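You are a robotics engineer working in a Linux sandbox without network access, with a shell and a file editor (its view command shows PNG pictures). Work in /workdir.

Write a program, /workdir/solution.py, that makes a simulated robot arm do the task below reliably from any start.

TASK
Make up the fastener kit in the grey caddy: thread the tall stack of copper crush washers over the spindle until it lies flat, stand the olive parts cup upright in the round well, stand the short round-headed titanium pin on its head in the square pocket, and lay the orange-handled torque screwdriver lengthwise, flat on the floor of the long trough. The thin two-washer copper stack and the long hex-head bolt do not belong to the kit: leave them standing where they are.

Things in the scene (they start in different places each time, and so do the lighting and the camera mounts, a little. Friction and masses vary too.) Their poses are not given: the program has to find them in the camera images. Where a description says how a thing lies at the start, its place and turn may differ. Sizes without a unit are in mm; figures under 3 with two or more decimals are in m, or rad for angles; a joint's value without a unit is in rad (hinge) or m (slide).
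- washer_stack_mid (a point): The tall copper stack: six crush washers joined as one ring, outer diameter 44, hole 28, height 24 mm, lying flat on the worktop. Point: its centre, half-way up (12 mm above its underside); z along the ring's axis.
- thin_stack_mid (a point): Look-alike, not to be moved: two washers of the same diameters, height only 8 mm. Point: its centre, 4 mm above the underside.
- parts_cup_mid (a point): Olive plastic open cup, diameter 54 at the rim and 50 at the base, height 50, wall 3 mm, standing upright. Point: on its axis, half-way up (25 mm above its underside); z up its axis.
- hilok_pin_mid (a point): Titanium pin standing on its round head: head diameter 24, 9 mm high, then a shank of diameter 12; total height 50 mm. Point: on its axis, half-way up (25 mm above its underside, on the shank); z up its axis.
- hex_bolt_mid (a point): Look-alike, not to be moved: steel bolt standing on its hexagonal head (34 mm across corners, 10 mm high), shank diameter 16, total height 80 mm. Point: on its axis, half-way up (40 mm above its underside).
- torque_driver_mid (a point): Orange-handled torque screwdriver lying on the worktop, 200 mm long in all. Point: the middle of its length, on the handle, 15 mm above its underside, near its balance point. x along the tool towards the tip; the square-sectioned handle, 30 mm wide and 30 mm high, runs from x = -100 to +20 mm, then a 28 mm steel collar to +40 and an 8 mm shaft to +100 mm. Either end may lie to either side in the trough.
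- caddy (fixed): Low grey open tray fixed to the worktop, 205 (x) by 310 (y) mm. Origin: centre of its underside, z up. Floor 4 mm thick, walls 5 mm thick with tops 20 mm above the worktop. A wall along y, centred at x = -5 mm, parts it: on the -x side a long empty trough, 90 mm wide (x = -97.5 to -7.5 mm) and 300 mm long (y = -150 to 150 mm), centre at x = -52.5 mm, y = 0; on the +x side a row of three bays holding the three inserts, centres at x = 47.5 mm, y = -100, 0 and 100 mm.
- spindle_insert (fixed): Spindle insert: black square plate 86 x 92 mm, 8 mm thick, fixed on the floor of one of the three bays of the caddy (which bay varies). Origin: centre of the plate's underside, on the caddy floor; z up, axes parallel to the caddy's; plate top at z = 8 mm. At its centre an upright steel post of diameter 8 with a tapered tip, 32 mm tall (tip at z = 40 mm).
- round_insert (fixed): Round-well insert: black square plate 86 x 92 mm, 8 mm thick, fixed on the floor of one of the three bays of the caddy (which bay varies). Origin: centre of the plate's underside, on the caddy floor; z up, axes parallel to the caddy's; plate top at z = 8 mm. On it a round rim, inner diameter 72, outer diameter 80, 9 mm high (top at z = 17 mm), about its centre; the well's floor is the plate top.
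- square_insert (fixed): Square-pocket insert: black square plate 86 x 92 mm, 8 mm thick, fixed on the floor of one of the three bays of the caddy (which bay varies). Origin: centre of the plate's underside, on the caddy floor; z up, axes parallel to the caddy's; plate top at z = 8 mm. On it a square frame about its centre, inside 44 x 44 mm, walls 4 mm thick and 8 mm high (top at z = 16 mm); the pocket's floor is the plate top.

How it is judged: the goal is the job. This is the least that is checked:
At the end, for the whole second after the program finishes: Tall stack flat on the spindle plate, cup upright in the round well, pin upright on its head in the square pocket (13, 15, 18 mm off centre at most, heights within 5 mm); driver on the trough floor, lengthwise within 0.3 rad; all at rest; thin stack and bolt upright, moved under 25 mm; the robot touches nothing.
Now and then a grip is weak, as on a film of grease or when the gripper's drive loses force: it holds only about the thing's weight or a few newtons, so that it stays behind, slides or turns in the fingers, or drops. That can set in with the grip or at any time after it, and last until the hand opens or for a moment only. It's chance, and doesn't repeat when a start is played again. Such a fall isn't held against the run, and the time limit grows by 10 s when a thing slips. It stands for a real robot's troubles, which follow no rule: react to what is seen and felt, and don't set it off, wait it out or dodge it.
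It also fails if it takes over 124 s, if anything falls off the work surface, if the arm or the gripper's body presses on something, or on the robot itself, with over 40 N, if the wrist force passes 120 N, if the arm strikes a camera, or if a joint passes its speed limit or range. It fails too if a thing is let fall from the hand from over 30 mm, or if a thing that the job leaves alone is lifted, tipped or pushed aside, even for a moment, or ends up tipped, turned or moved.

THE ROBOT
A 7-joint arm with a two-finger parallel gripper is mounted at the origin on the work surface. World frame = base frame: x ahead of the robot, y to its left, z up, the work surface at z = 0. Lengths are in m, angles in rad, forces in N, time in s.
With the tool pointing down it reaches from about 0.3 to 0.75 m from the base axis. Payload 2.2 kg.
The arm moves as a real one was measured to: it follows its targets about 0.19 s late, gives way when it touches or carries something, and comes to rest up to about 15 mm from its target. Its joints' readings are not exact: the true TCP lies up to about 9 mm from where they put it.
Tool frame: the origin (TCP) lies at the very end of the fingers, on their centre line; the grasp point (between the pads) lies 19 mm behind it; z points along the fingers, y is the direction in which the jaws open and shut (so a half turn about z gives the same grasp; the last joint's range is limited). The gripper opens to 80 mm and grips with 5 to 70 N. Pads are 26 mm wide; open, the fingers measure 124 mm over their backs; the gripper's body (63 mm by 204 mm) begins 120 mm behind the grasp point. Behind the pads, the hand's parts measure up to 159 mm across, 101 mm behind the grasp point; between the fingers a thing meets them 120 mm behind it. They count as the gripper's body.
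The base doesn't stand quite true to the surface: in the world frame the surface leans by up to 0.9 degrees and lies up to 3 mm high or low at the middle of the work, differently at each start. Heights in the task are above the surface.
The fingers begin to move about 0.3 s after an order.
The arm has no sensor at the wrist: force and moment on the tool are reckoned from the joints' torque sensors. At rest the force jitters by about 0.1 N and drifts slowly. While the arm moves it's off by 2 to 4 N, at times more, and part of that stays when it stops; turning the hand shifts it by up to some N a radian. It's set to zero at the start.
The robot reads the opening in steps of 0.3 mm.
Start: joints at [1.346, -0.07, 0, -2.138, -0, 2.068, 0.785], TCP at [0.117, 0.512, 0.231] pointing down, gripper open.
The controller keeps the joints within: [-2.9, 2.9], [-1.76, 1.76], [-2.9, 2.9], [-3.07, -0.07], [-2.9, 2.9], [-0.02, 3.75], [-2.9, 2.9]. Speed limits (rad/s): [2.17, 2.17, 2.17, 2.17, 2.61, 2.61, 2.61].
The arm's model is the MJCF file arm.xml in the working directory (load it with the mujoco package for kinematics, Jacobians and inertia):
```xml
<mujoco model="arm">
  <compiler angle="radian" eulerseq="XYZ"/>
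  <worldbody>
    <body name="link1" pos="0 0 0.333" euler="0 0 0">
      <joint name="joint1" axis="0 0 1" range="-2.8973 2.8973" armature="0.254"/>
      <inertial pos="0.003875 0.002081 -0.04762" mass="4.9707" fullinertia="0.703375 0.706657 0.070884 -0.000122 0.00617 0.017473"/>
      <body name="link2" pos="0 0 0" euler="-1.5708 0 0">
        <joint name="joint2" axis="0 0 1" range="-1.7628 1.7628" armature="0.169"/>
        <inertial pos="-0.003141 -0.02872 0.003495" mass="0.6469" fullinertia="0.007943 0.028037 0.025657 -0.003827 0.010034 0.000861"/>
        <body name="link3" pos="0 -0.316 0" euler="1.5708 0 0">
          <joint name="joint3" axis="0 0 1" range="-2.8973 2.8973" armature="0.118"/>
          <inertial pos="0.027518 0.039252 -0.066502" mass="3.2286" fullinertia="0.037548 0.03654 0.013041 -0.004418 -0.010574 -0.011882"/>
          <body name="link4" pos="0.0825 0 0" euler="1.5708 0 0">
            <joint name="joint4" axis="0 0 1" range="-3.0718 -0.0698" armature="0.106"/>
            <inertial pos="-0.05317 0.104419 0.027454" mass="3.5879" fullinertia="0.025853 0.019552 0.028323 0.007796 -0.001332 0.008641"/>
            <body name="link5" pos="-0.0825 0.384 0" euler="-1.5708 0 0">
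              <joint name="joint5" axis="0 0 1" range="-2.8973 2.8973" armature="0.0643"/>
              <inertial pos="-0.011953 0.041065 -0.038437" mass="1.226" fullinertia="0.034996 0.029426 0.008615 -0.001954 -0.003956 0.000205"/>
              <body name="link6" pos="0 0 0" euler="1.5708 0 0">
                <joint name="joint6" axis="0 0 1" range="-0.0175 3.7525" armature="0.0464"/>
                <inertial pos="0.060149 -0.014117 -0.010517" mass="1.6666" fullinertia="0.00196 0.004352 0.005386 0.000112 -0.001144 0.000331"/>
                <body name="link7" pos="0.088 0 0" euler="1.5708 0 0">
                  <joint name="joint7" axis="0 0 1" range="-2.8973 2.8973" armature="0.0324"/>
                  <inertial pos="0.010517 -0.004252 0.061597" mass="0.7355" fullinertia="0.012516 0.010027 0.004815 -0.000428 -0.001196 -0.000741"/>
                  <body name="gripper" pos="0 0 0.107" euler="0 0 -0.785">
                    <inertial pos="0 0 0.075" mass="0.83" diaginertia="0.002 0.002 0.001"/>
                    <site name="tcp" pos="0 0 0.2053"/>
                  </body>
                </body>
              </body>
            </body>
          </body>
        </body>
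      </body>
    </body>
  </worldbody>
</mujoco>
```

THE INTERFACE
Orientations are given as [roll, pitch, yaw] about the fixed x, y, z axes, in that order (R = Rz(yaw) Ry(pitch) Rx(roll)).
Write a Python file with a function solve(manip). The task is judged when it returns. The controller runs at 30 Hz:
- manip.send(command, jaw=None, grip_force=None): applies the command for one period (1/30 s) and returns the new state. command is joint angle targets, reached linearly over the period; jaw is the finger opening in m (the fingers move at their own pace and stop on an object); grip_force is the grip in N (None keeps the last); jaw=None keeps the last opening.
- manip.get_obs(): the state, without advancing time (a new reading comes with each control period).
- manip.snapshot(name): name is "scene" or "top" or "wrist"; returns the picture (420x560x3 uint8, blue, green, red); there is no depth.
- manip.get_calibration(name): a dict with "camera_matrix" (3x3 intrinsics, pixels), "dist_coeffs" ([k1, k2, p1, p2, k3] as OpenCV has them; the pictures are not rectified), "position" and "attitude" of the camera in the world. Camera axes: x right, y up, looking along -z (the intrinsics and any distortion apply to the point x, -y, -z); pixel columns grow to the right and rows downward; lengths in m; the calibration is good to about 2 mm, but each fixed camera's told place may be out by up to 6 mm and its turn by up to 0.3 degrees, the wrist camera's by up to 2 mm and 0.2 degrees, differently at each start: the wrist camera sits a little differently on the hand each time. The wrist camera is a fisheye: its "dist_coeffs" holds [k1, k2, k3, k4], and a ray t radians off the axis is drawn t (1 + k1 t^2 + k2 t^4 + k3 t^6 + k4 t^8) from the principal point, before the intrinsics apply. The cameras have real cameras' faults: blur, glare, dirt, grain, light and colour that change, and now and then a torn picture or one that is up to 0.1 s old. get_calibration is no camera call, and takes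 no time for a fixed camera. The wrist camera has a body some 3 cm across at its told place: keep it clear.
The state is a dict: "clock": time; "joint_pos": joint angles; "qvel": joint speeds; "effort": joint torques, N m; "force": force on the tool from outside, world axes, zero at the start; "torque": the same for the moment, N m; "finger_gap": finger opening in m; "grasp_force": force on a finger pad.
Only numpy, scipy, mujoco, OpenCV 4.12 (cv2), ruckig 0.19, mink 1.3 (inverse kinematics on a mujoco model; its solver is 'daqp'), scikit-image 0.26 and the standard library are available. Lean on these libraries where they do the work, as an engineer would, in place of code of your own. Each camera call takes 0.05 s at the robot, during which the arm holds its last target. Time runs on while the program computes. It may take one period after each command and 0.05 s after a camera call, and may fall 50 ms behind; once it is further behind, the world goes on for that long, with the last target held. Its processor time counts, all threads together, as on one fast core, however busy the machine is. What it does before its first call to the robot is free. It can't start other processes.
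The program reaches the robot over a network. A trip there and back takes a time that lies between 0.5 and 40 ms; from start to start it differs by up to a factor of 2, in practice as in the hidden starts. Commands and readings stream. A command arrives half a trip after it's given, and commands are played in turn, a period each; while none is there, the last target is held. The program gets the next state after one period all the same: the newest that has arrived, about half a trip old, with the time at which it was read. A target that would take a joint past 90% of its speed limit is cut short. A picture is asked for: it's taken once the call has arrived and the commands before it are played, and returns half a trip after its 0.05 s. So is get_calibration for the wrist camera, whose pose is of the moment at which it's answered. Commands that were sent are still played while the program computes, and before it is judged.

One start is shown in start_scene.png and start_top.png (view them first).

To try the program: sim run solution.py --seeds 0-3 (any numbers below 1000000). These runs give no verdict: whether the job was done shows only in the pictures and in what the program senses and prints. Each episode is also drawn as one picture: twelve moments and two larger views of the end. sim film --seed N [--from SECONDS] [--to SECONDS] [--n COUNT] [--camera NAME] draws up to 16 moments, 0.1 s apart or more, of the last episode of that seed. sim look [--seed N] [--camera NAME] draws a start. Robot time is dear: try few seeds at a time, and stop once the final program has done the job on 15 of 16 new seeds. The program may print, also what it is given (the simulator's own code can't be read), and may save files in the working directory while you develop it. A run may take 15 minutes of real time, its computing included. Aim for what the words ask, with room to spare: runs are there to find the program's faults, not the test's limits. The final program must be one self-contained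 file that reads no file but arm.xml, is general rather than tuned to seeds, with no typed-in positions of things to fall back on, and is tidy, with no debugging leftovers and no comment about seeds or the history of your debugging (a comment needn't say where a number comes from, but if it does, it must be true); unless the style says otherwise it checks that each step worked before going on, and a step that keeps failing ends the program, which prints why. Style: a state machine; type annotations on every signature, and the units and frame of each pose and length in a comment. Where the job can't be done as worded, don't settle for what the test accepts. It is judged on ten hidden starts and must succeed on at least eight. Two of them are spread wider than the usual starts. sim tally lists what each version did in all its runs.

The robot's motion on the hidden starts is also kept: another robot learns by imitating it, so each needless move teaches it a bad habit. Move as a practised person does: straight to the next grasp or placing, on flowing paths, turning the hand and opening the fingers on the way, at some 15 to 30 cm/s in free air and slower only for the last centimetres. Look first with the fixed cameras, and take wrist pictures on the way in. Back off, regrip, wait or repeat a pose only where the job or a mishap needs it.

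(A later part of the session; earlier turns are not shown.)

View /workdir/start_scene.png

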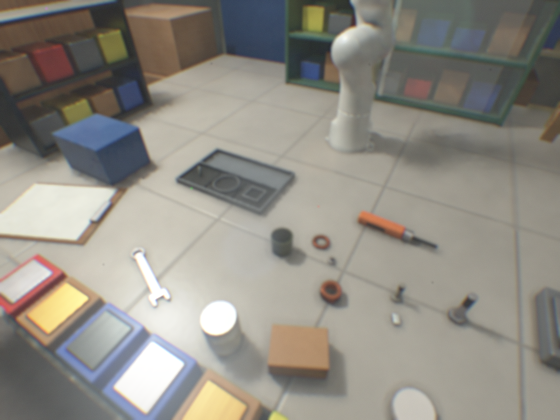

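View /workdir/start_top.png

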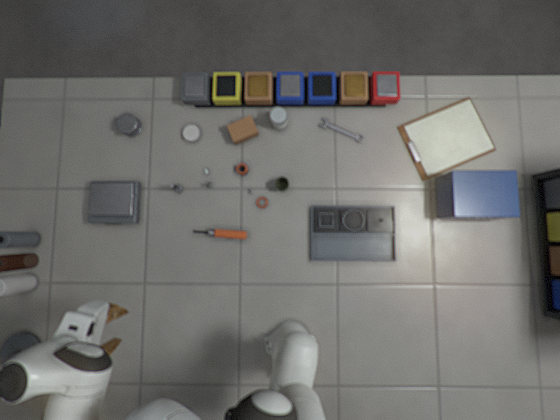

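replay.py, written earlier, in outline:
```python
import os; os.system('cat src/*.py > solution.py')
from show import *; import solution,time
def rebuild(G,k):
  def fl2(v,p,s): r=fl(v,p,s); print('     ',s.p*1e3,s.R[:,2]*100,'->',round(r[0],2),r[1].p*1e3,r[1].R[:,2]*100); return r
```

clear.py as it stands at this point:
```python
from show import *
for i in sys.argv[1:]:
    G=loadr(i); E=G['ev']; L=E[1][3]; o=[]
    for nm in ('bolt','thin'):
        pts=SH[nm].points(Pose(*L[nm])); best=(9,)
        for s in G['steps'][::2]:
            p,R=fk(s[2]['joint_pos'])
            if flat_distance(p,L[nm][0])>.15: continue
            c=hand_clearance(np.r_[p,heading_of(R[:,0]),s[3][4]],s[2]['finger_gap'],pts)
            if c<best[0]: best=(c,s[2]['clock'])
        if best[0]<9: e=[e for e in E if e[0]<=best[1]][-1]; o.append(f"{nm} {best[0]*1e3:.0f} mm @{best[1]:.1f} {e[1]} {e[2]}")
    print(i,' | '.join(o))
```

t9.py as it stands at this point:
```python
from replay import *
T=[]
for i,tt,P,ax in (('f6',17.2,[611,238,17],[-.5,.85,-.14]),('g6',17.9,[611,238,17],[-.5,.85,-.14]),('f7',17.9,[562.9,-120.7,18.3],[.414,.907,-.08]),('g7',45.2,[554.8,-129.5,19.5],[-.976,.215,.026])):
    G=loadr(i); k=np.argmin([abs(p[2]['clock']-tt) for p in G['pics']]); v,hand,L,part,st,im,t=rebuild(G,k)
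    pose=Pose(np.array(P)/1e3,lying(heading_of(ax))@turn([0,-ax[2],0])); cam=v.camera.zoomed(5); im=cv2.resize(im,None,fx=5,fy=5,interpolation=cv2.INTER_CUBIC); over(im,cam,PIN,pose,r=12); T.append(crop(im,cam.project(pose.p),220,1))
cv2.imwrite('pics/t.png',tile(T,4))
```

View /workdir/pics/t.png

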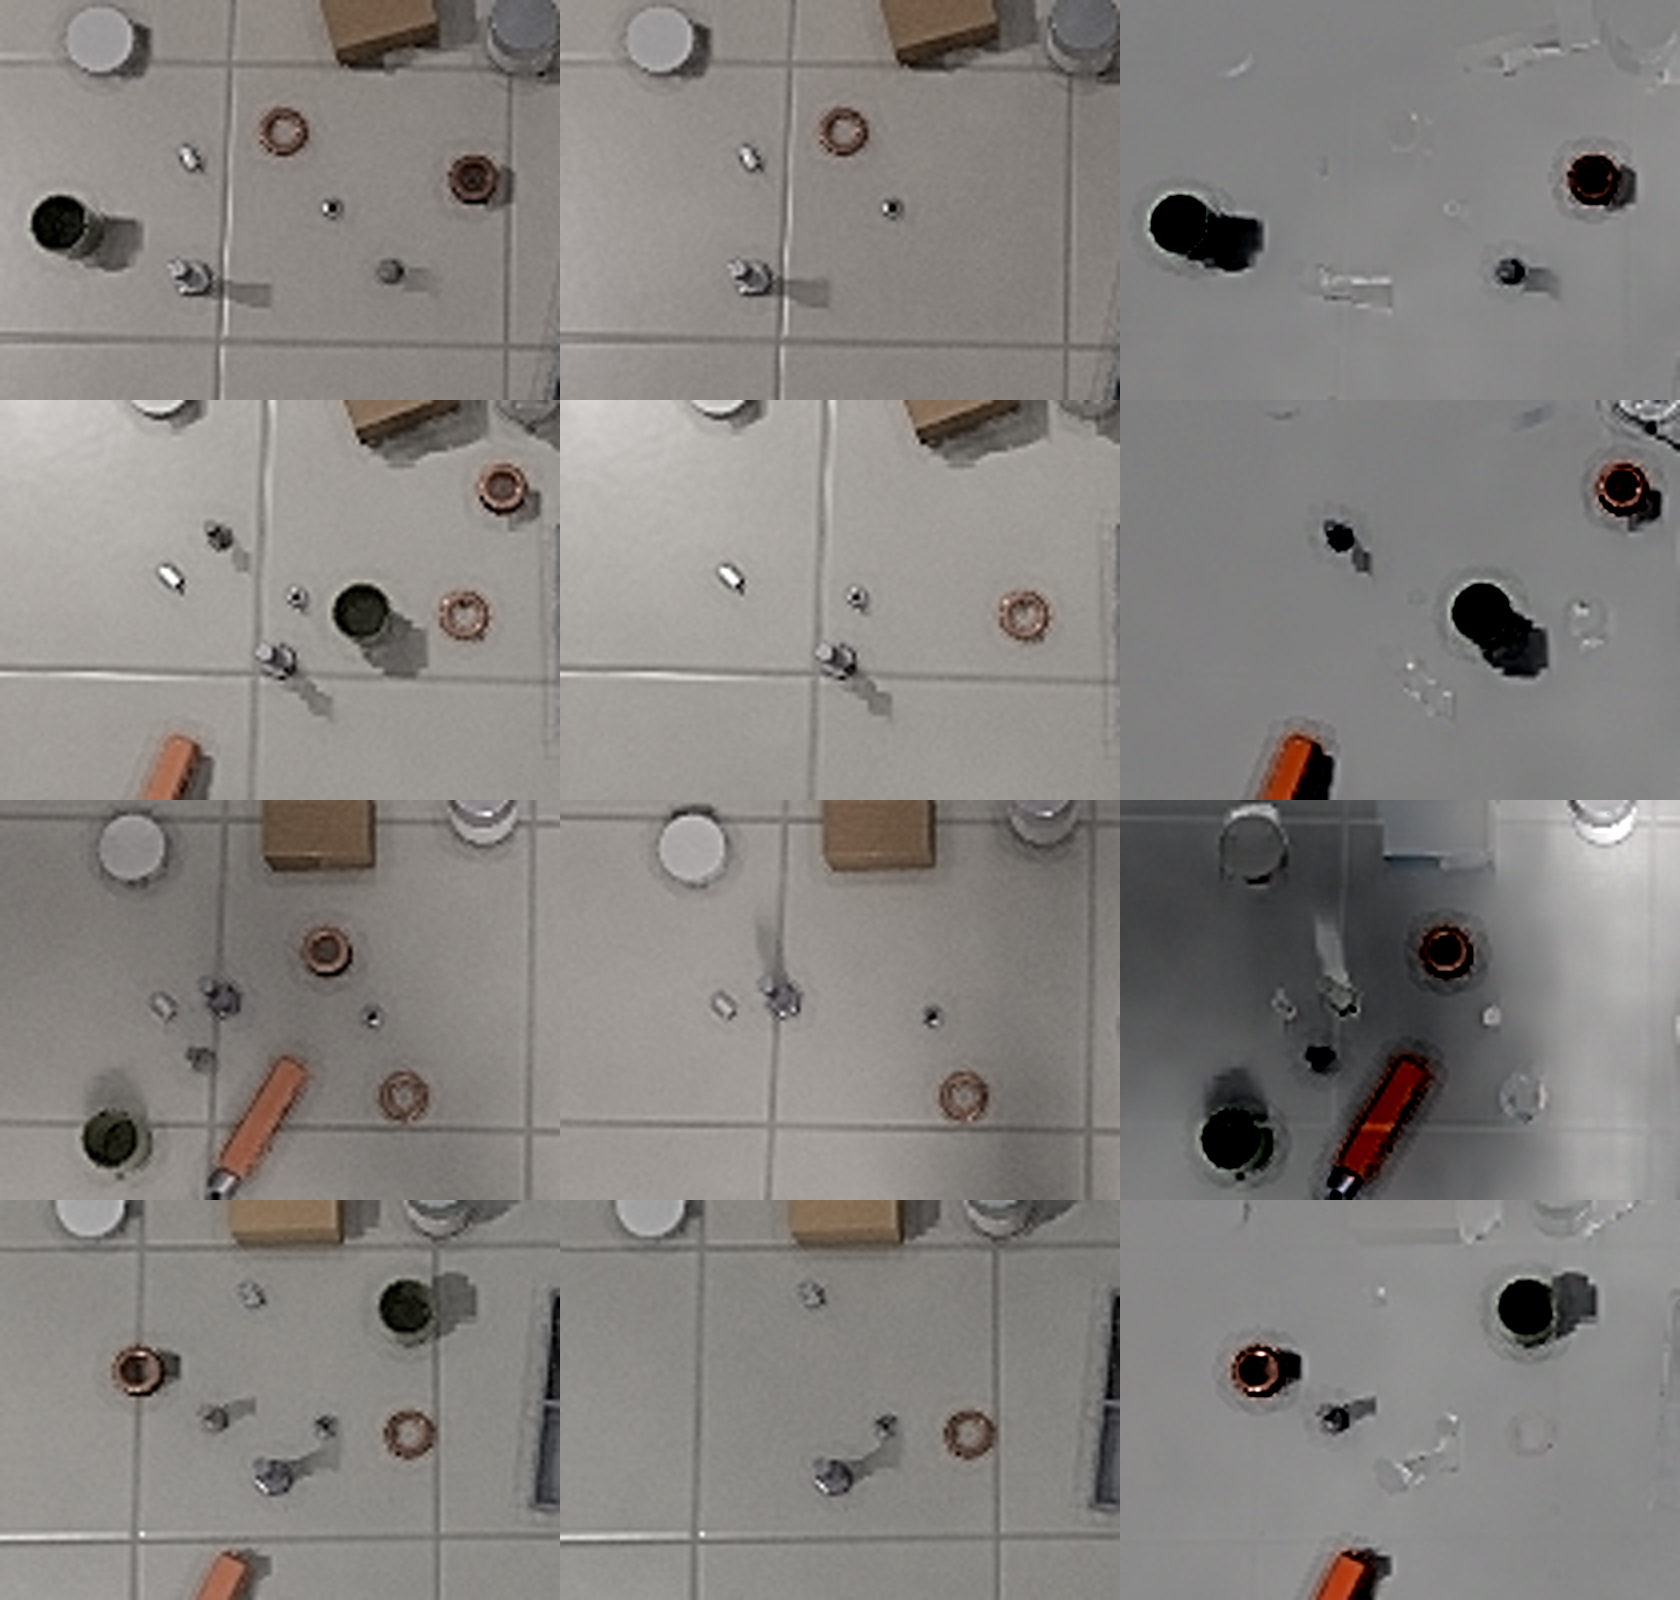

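```bash
cd /workdir && export OPENBLAS_NUM_THREADS=1; cat > t14.py <<'E'
from replay import *
i=sys.argv[1]; G=loadr(i); T=[]
print(G['ev'][1][3]['bolt'][0]*1e3,G['ev'][1][3]['pin'][0]*1e3, [(round(e[0],1),e[1]) for e in G['ev']])
for k,p in enumerate(G['pics']):
    if p[0]!='wrist': continue
    v,hand,L,part,st,im,t=rebuild(G,k)
    if flat_distance(hand.p,L.poses[BOLT].p)>.17: continue
    s,q=v.find(BOLT,L.poses[BOLT],.025); q=v.refine(BOLT,q,ON_LEVEL); print(round(t,1),st,part.name,round(s,2),q.p*1e3,hand.p*1e3,round(heading_of(hand.R[:,0]),2)); over(im,v.camera,BOLT,q,r=1); cv2.putText(im,f'{t:.1f}',(10,30),0,1,(0,255,255),2);T.append(im)
cv2.imwrite('pics/t.png',cv2.resize(tile(T,5),None,fx=.65,fy=.65))
E
python t14.py 4
```

View /workdir/pics/t.png

```text
[614. 292.  40.] [554. 310.  25.] [(0.0, 'survey'), (1.3, 'choose'), (1.4, 'reach'), (3.9, 'grip'), (4.6, 'carry'), (9.0, 'release'), (9.4, 'check'), (9.8, 'choose'), (9.9, 'reach'), (13.6, 'grip'), (14.3, 'carry'), (18.9, 'release'), (19.3, 'check'), (19.7, 'choose'), (19.8, 'reach'), (23.5, 'grip'), (24.2, 'carry'), (28.5, 'release'), (28.9, 'check'), (29.3, 'choose'), (29.4, 'reach'), (32.3, 'grip'), (33.0, 'carry'), (36.8, 'release'), (37.1, 'check'), (37.6, 'choose'), (37.6, 'finish')]
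3.6 reach cup 0.54 [624.3 287.5  40. ] [483.8 378.4  70.1] 1.13
12.7 reach pin 0.4 [620.9 292.   40. ] [552.1 267.4 113.7] 0.43
12.9 reach pin 0.38 [621.3 289.2  40. ] [553.1 301.4 110.8] 0.39
13.2 reach pin 0.42 [620.3 289.5  40. ] [563.3 308.2  74.5] 0.36
13.5 reach pin 0.42 [619.8 290.4  40. ] [564.5 306.   38.9] 0.35
22.1 reach driver 0.32 [622.2 302.5  40. ] [486.7 222.8  98.3] -0.4
22.2 reach driver 0.43 [622.7 293.7  40. ] [477.  258.4  91.7] -0.47
22.4 reach driver 0.44 [619.2 293.5  40. ] [474.8 273.8  67.9] -0.52
22.6 reach driver 0.43 [623.3 295.3  40. ] [475.7 272.7  43.2] -0.52
22.9 reach driver 0.49 [622.8 296.1  40. ] [477.2 262.8  34.3] -0.51
23.2 reach driver 0.45 [622.6 295.5  40. ] [474.6 272.4  33.4] -0.51
31.5 reach washer stack 0.5 [620.  287.4  40. ] [627.1 157.2 103.9] -1.56
31.7 reach washer stack 0.43 [623.  291.2  40. ] [645.4 189.2  81.3] -1.53
32.0 reach washer stack 0.38 [619.9 293.8  40. ] [659.6 193.6  43.9] -1.52
```

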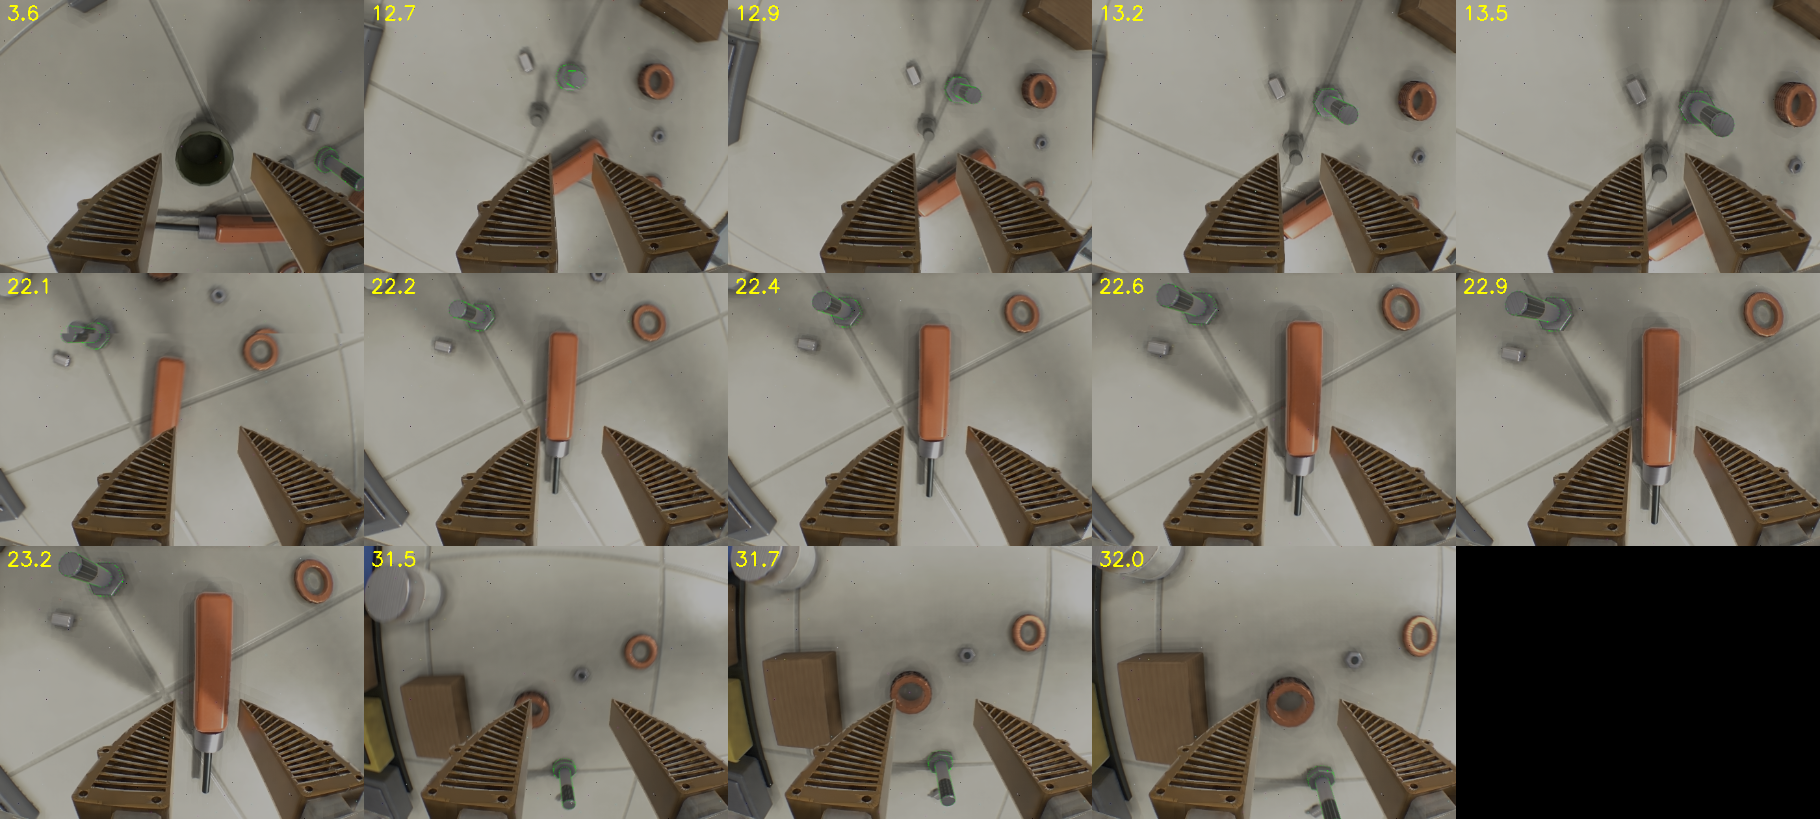

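```bash
cd /workdir && export OPENBLAS_NUM_THREADS=1; cat >> clear.py <<'E'
    for k,e in enumerate(E[:-1]):
        if e[1]!='carry': continue
        n=e[2].split()[-1]; S=[s for s in G['steps'] if e[0]<=s[2]['clock']<E[k+1][0]]
        if not S: continue
        held=Pose(*fk(S[0][2]['joint_pos'])).inverse()@Pose(*e[3][n]); K=KDTree(np.vstack([SH[m].points(Pose(*L[m])) for m in('bolt','thin')]))
        d=min((K.query(SH[n].points(Pose(*fk(s[2]['joint_pos']))@held))[0].min(),s[2]['clock']-e[0]) for s in S[::2])
        if d[0]<.03: print(f"      carried {n} {d[0]*1e3:.0f} mm at +{d[1]:.1f}")
E
python clear.py 2 3 4 5 h9 h10 h11 h12 h13 h14 h15 h16; sim film --seed 5 --from 30.8 --to 33.2 --n 12 --camera wrist
```

```text
2 bolt 46 mm @6.2 carry cup | thin 133 mm @6.2 carry cup
      carried cup 27 mm at +1.2
3 bolt 26 mm @4.9 grip cup | thin 41 mm @5.1 grip cup
4 bolt 18 mm @13.9 grip pin | thin 90 mm @21.3 reach driver
      carried pin 27 mm at +0.3
5 bolt 31 mm @29.2 reach washer stack | thin 35 mm @5.2 grip cup
h9 bolt 36 mm @16.6 reach pin | thin 17 mm @29.3 grip driver
h10 bolt 30 mm @27.0 reach washer stack | thin 138 mm @4.2 reach cup
h11 bolt 45 mm @11.4 reach pin | thin 132 mm @6.8 carry cup
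      carried cup 27 mm at +1.3
h12 bolt 32 mm @21.3 grip driver | thin 39 mm @29.0 reach washer stack
h13 bolt 41 mm @12.8 grip pin | thin 34 mm @5.0 grip cup
h14 bolt -13 mm @28.9 reach driver | thin 70 mm @11.1 reach cup
      carried driver 19 mm at +0.3
h15 bolt 84 mm @11.2 reach pin | thin 36 mm @29.6 grip washer stack
h16 bolt 13 mm @39.4 grip washer stack
picture: /workdir/pics/part_6_5.png
```

View /workdir/pics/part_6_5.png

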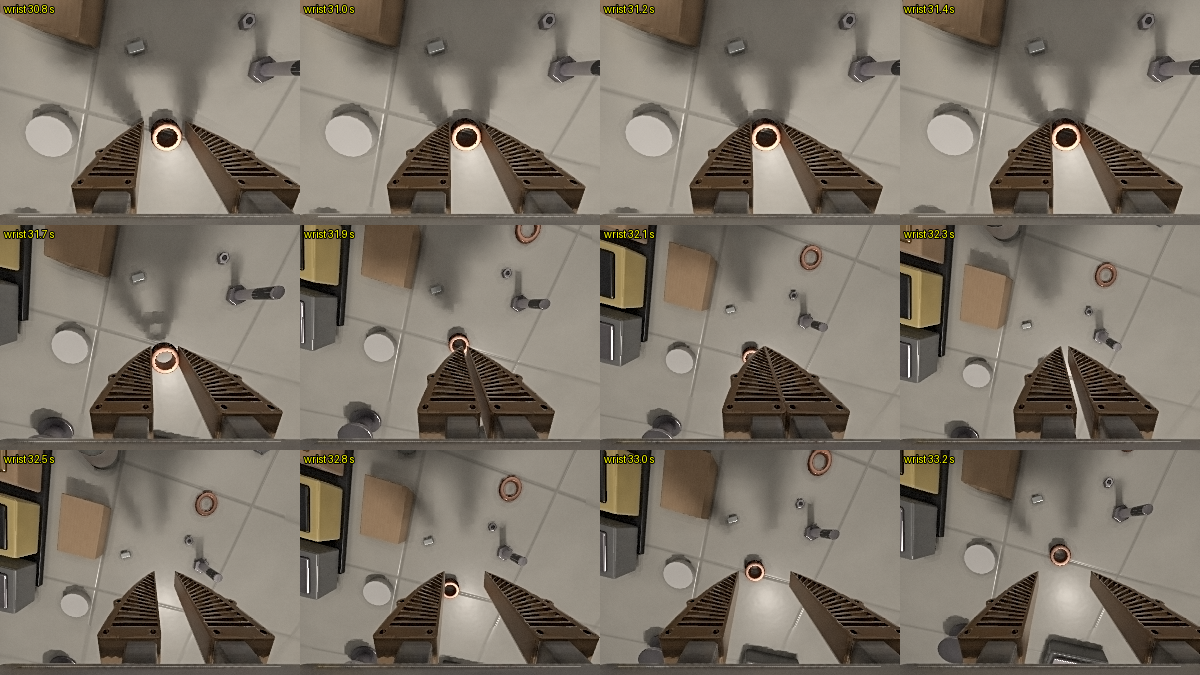

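```bash
cd /workdir && sim film --seed 4 --from 31.7 --to 33.6 --n 12 --camera wrist; python -c "
import cv2,numpy as np
im=cv2.imread(f'pics/part_4_4.png'); a,b=[cv2.resize(im[130:250,o+185:o+315],None,fx=7,fy=7,interpolation=cv2.INTER_CUBIC) for o in (0,600)]
cv2.imwrite('pics/t.png',np.hstack([a,b]))"
```

View /workdir/pics/part_7_4.png

View /workdir/pics/t.png

```text
picture: /workdir/pics/part_7_4.png
```

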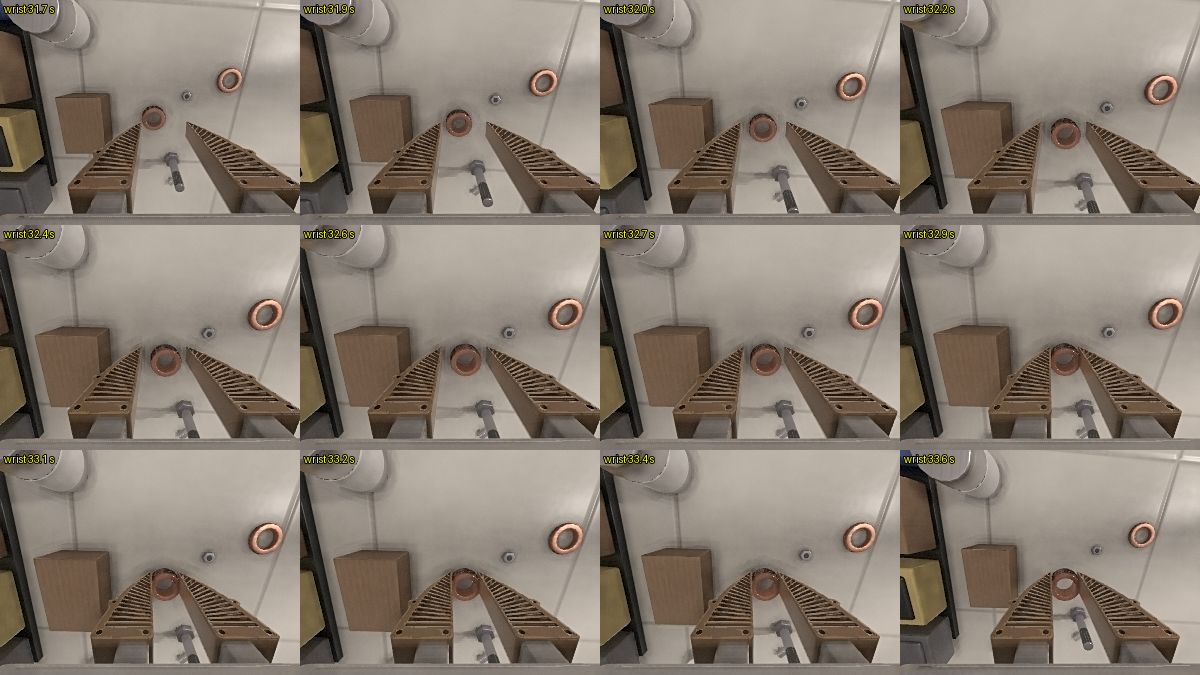

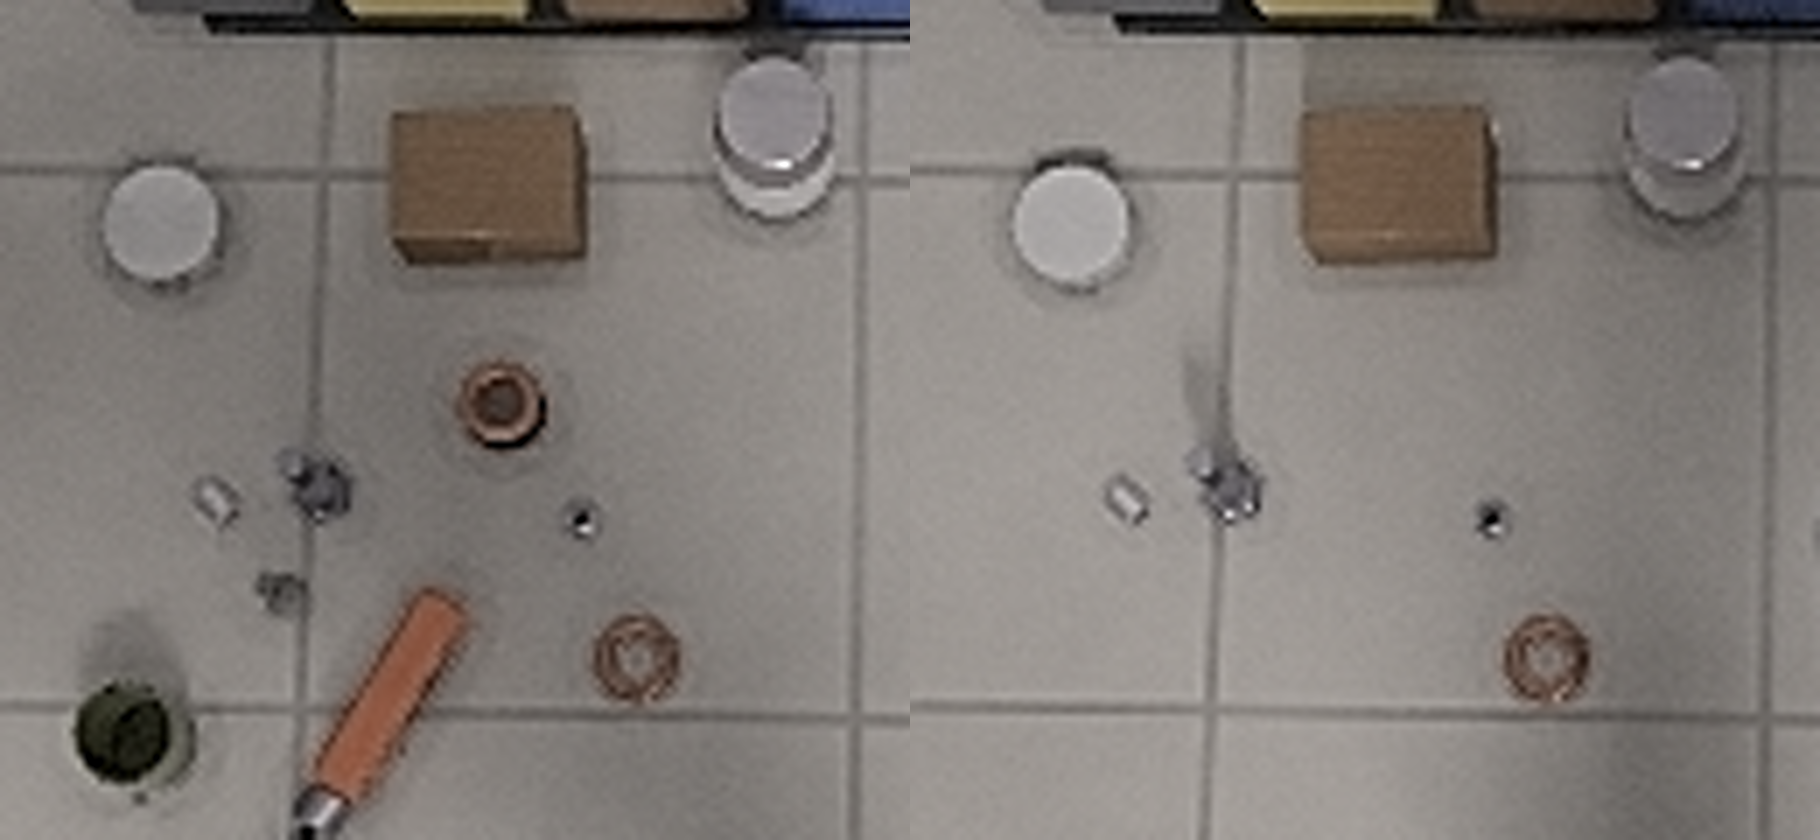

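```bash
cd /workdir && a=$(sim film --seed 4 --from 13.3 --to 15.6 --n 16 --camera wrist | cut -d' ' -f2); b=$(sim film --seed 3 --from 4.3 --to 6.6 --n 12 --camera wrist| cut -d' ' -f2); python -c "
import cv2,numpy as np
cv2.imwrite('pics/t.png',cv2.resize(np.vstack([cv2.imread('$a'),cv2.imread('$b')]),None,fx=1.25,fy=1.25))"
```

View /workdir/pics/t.png

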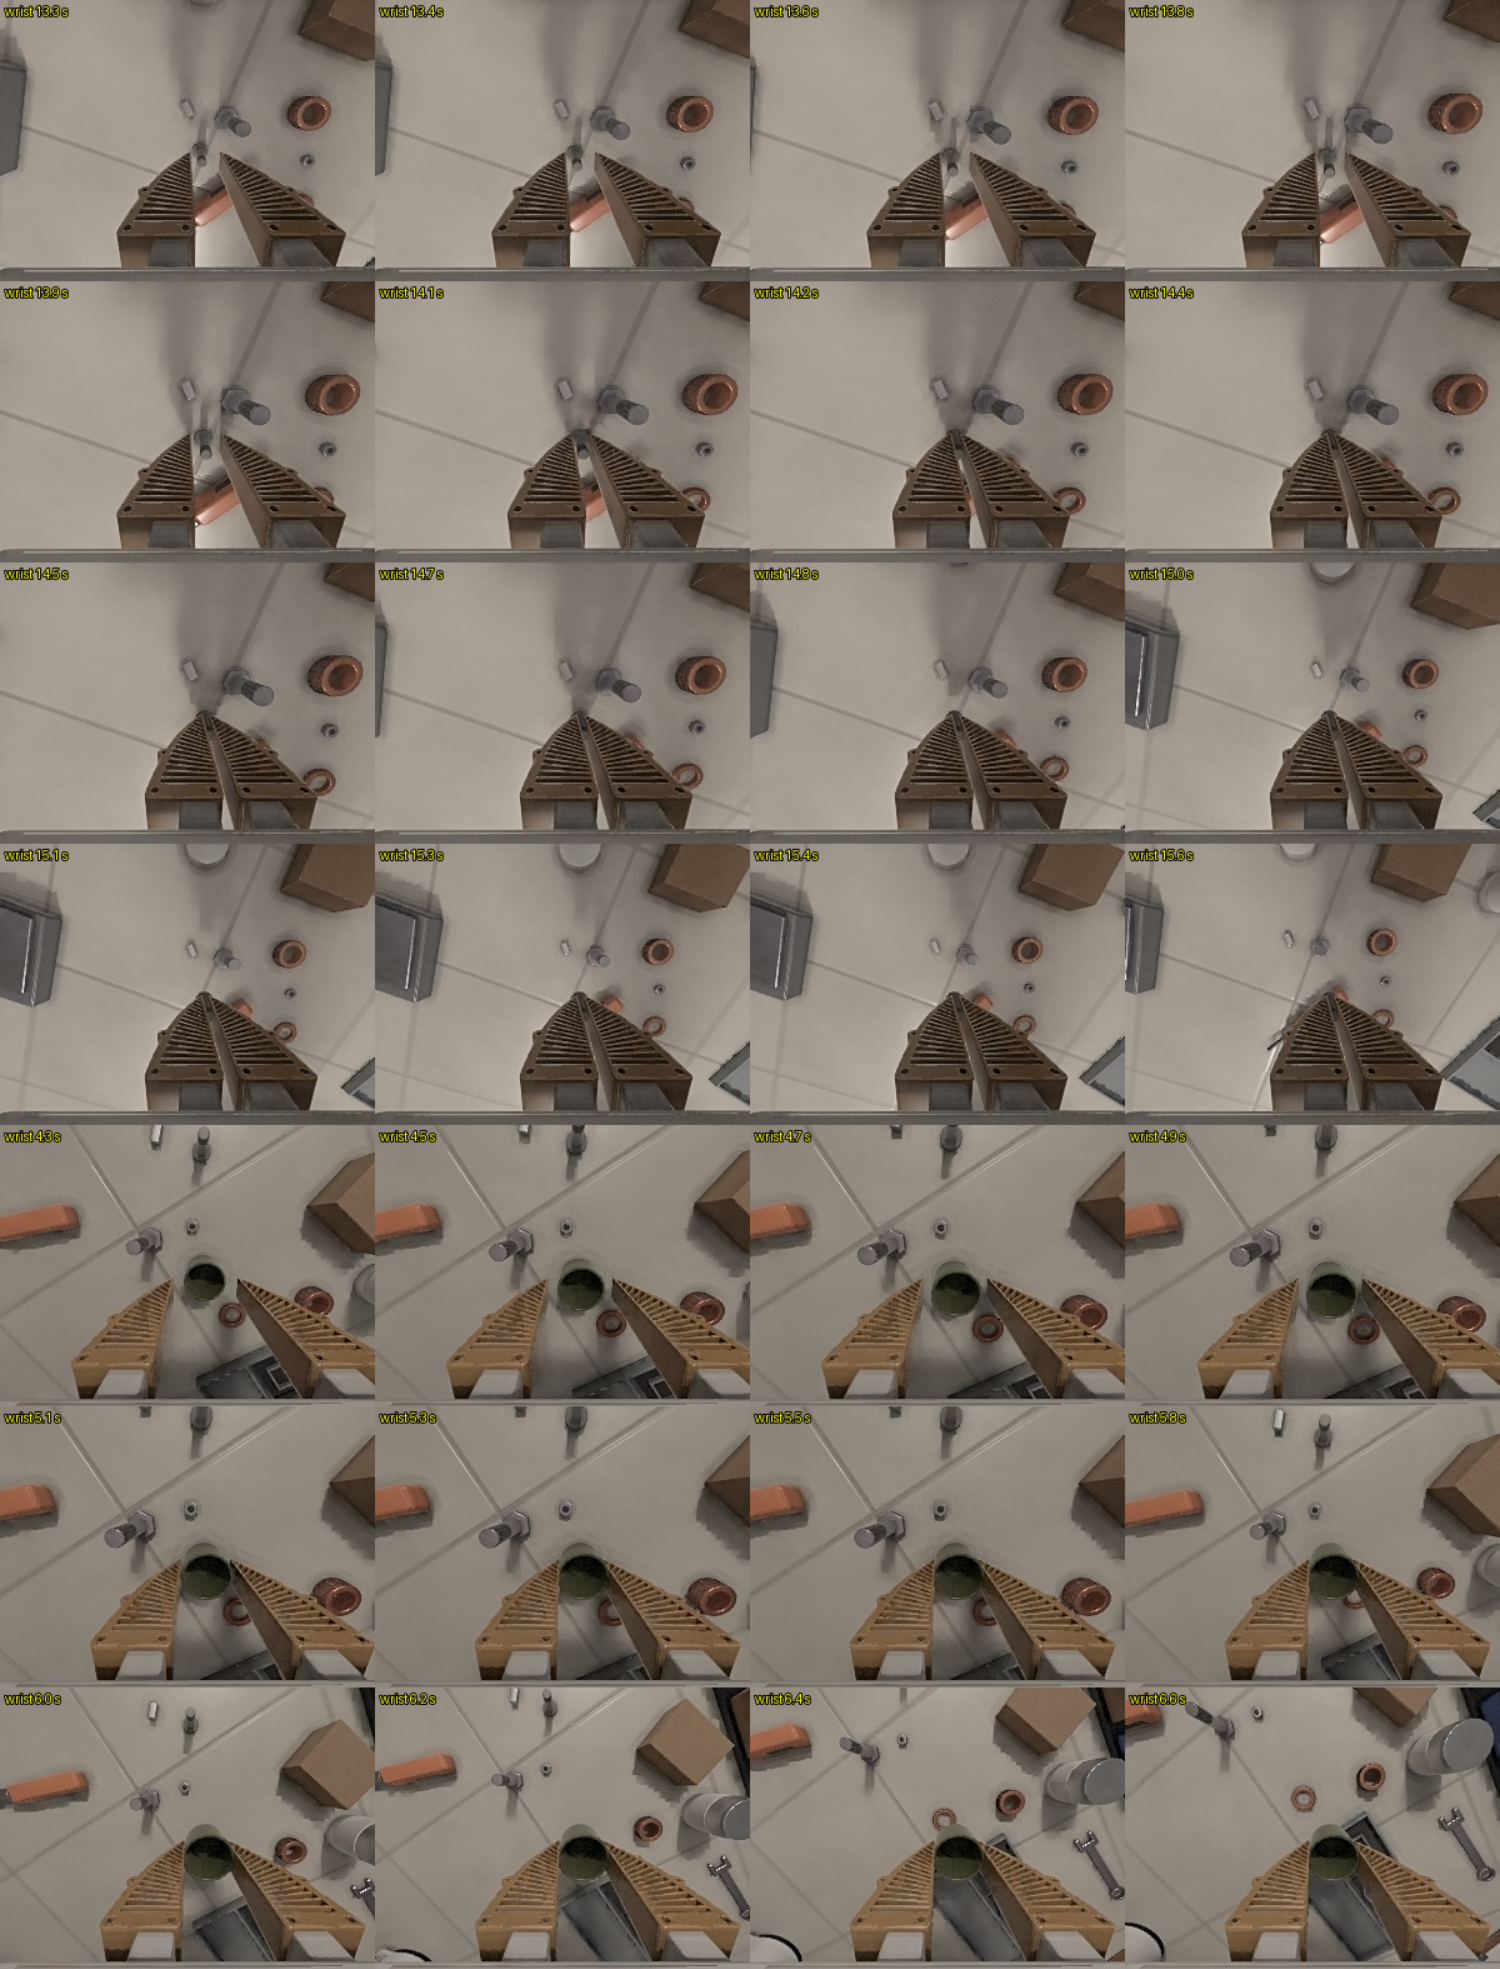

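```bash
cd /workdir && python show.py 3 0 40 | head -1; b=$(sim film --seed 3 --from 28.5 --to 33 --n 16 --camera wrist| cut -d' ' -f2); python -c "
import cv2,numpy as np
R=[]
for s in (2,3,5):
    im=cv2.imread(f'pics/part_{s}_{s}.png'); R.append(np.hstack([cv2.resize(im[130:180,o+185:o+335],None,fx=5,fy=5,interpolation=cv2.INTER_CUBIC) for o in (0,600)]))
cv2.imwrite('pics/t.png',np.vstack([cv2.resize(cv2.imread('$b'),None,fx=1.25,fy=1.25)]+R))"
```

View /workdir/pics/t.png

```text
0.0:survey 1.4:choose 1.4:reach 4.6:grip 5.3:carry 8.7:release 9.1:check 9.5:choose 9.5:reach 12.5:grip 13.2:carry 16.8:release 17.1:check 17.6:choose 17.6:reach 20.6:grip 21.3:carry 25.6:release 26.0:check 26.4:choose 26.5:reach 28.7:grip 29.4:carry 32.7:release 33.1:check 33.5:choose 33.5:finish
```

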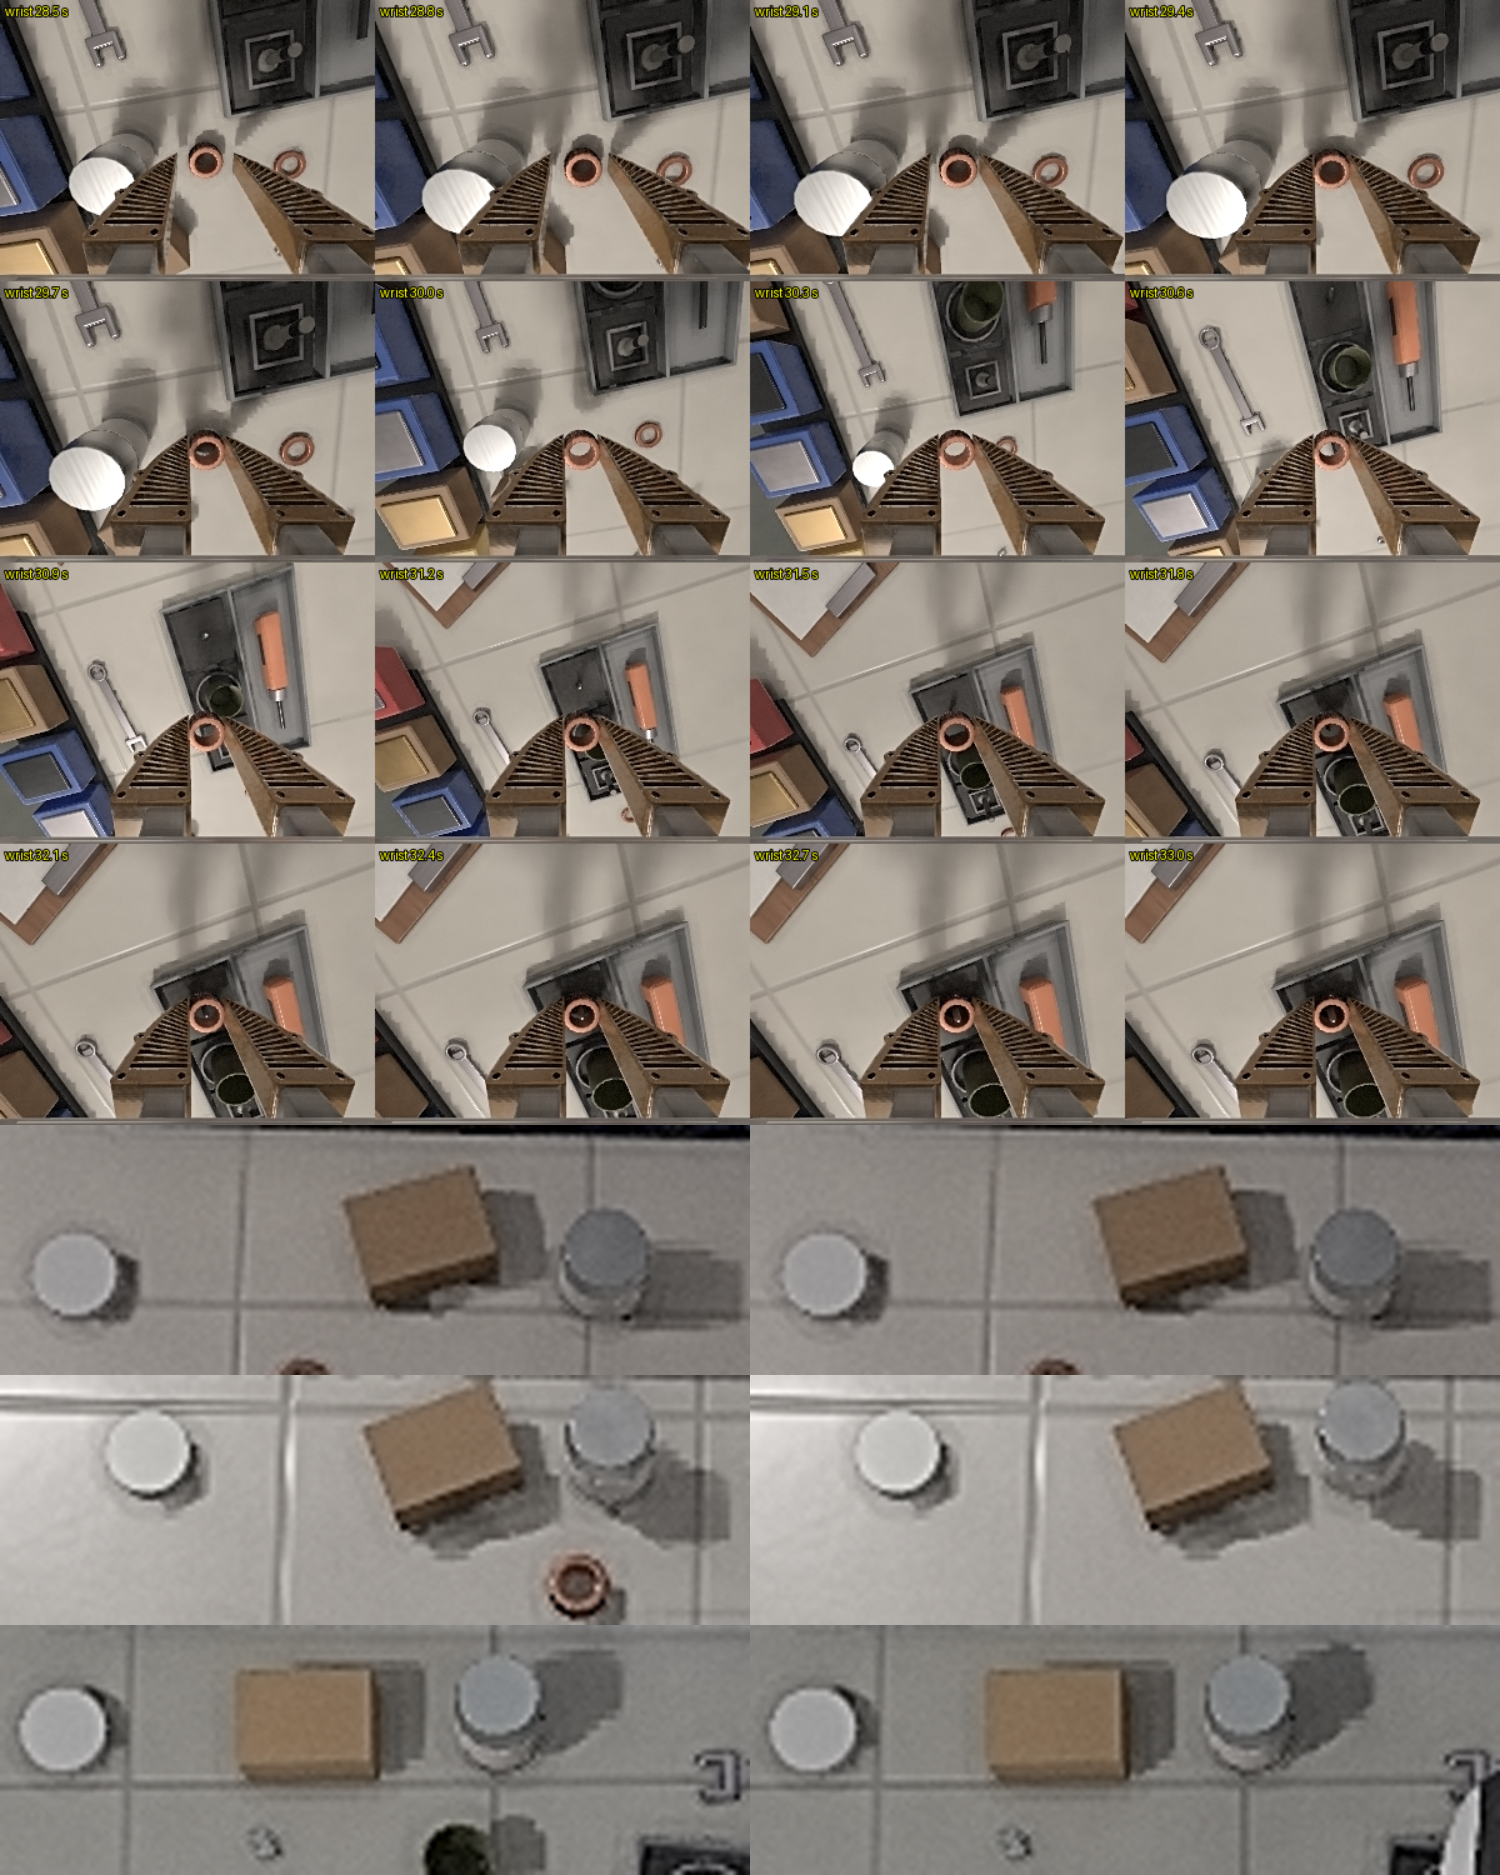

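```bash
cd /workdir && cat t4.py; sed -n 1,40p dev.py | cut -c1-200
```

View /workdir/start_scene.png

```text
import os; os.system('cat src/*.py > solution.py')
from dev import *; from solution import *; import time,sys,solution
np.set_printoptions(precision=2,suppress=True,linewidth=190)
pk=solution.peaks; calls=[]
def pk2(*a): calls.append(pk(*a)); return calls[-1]
solution.peaks=pk2
for i in range(18):
    d=load(i); t=time.process_time()
    nm=lambda p:'TtCPBnr?'[np.argmin(np.r_[np.linalg.norm((GT[i]-p)[:,:2],axis=1),.02])]
    top,sc=[FixedView(d[c],Camera.from_calibration(d[c+'_cal'])) for c in ('top','scene')]
    L=survey(top,sc)
    print(i,round(time.process_time()-t,2),''.join(nm(L.poses[s].p) for s in (STACK,THIN_STACK,CUP,PIN,BOLT)),*[' '.join(f'{nm(p)}{s:.2f}' for s,p in c[:3])+' |' for c in calls[-3:-1]],' '.join(f'{nm(p)}{s*1e3:.0f}' for s,p in calls[-1] if -.1<p[1]<.5 and p[0]<.72))
import numpy as np, cv2, pickle
from scipy.spatial.transform import Rotation as Ro
def load(i): return pickle.load(open(f'data/s{i}.pkl','rb'))
def proj(cal,P):
    R=Ro.from_euler('xyz',cal['attitude']).as_matrix()@np.diag([1,-1,-1])
    c=(P.reshape(-1,3)-cal['position'])@R
    x=c[:,:2]/c[:,2:]; d=cal['dist_coeffs']; r2=(x**2).sum(1,keepdims=True)
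    if len(d)==4:
        r=np.sqrt(r2)+1e-12;t=np.arctan(r);x=x*t*(1+d[0]*t*t)/r
    else: x=x*(1+d[0]*r2+d[1]*r2**2+d[4]*r2**3)
    K=cal['camera_matrix']
    return (x*[K[0,0],K[1,1]]+K[:2,2]).reshape(P.shape[:-1]+(2,))
def rect(img,cal,x0=.2,x1=.8,y0=-.5,y1=.55,res=.0015,z=0):
    xs=np.arange(x1,x0,-res);ys=np.arange(y1,y0,-res)
    X,Y=np.meshgrid(xs,ys,indexing='ij')
    uv=proj(cal,np.stack([X,Y,X*0+z],-1)).astype(np.float32)
    return cv2.remap(img,uv[...,0],uv[...,1],cv2.INTER_CUBIC)
def tile(L,n):
    L=list(L)
    while len(L)%n: L.append(L[0]*0)
    return np.vstack([np.hstack(L[i:i+n]) for i in range(0,len(L),n)])
import mujoco
_m=mujoco.MjModel.from_xml_path('arm.xml');_d=mujoco.MjData(_m)
def fk(q):
    _d.qpos[:]=q; mujoco.mj_kinematics(_m,_d); return _d.site_xpos[0].copy(),_d.site_xmat[0].reshape(3,3).copy()
def plot(t,panels,fn,W=1600,H=200):
    out=[];cols=[(0,0,255),(0,150,0),(255,0,0),(0,0,0),(255,0,255),(0,160,255),(180,180,0)]
    for name,Y in panels:
        Y=np.asarray(Y,float).reshape(len(t),-1); im=np.full((H,W,3),255,np.uint8); lo,hi=Y.min(),Y.max()+1e-9
        X=(t-t[0])/(t[-1]-t[0])*(W-1)
        for s in range(int(t[0])+1,int(t[-1])+1):
            x=int((s-t[0])/(t[-1]-t[0])*(W-1)); cv2.line(im,(x,0),(x,H),(225,)*3); cv2.putText(im,str(s),(x,H-3),0,.35,(90,)*3)
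        y0=int(H-5-(0-lo)/(hi-lo)*(H-10)); cv2.line(im,(0,y0),(W,y0),(180,)*3)
        for k in range(Y.shape[1]): cv2.polylines(im,[np.c_[X,H-5-(Y[:,k]-lo)/(hi-lo)*(H-10)].astype(np.int32)],False,cols[k%7],1,cv2.LINE_AA)
        cv2.putText(im,f'{name} [{lo:.4g},{hi:.4g}]',(3,14),0,.5,(0,0,0)); im[-1]=0; out.append(im)
    cv2.imwrite(fn,np.vstack(out))
_G=[[(249,198),(311,141),(186,80),(144,121),(294,79),(245,133),(120,159)],
[(263,131),(305,159),(198,224),(89,218),(288,94),(222,108),(164,93)],
[(341,109),(220,80),(82,142),(292,170),(170,173),(254,130),(161,98)],
[(340,67),(318,149),(252,148),(162,102),(202,180),(213,141),(131,128)],
```

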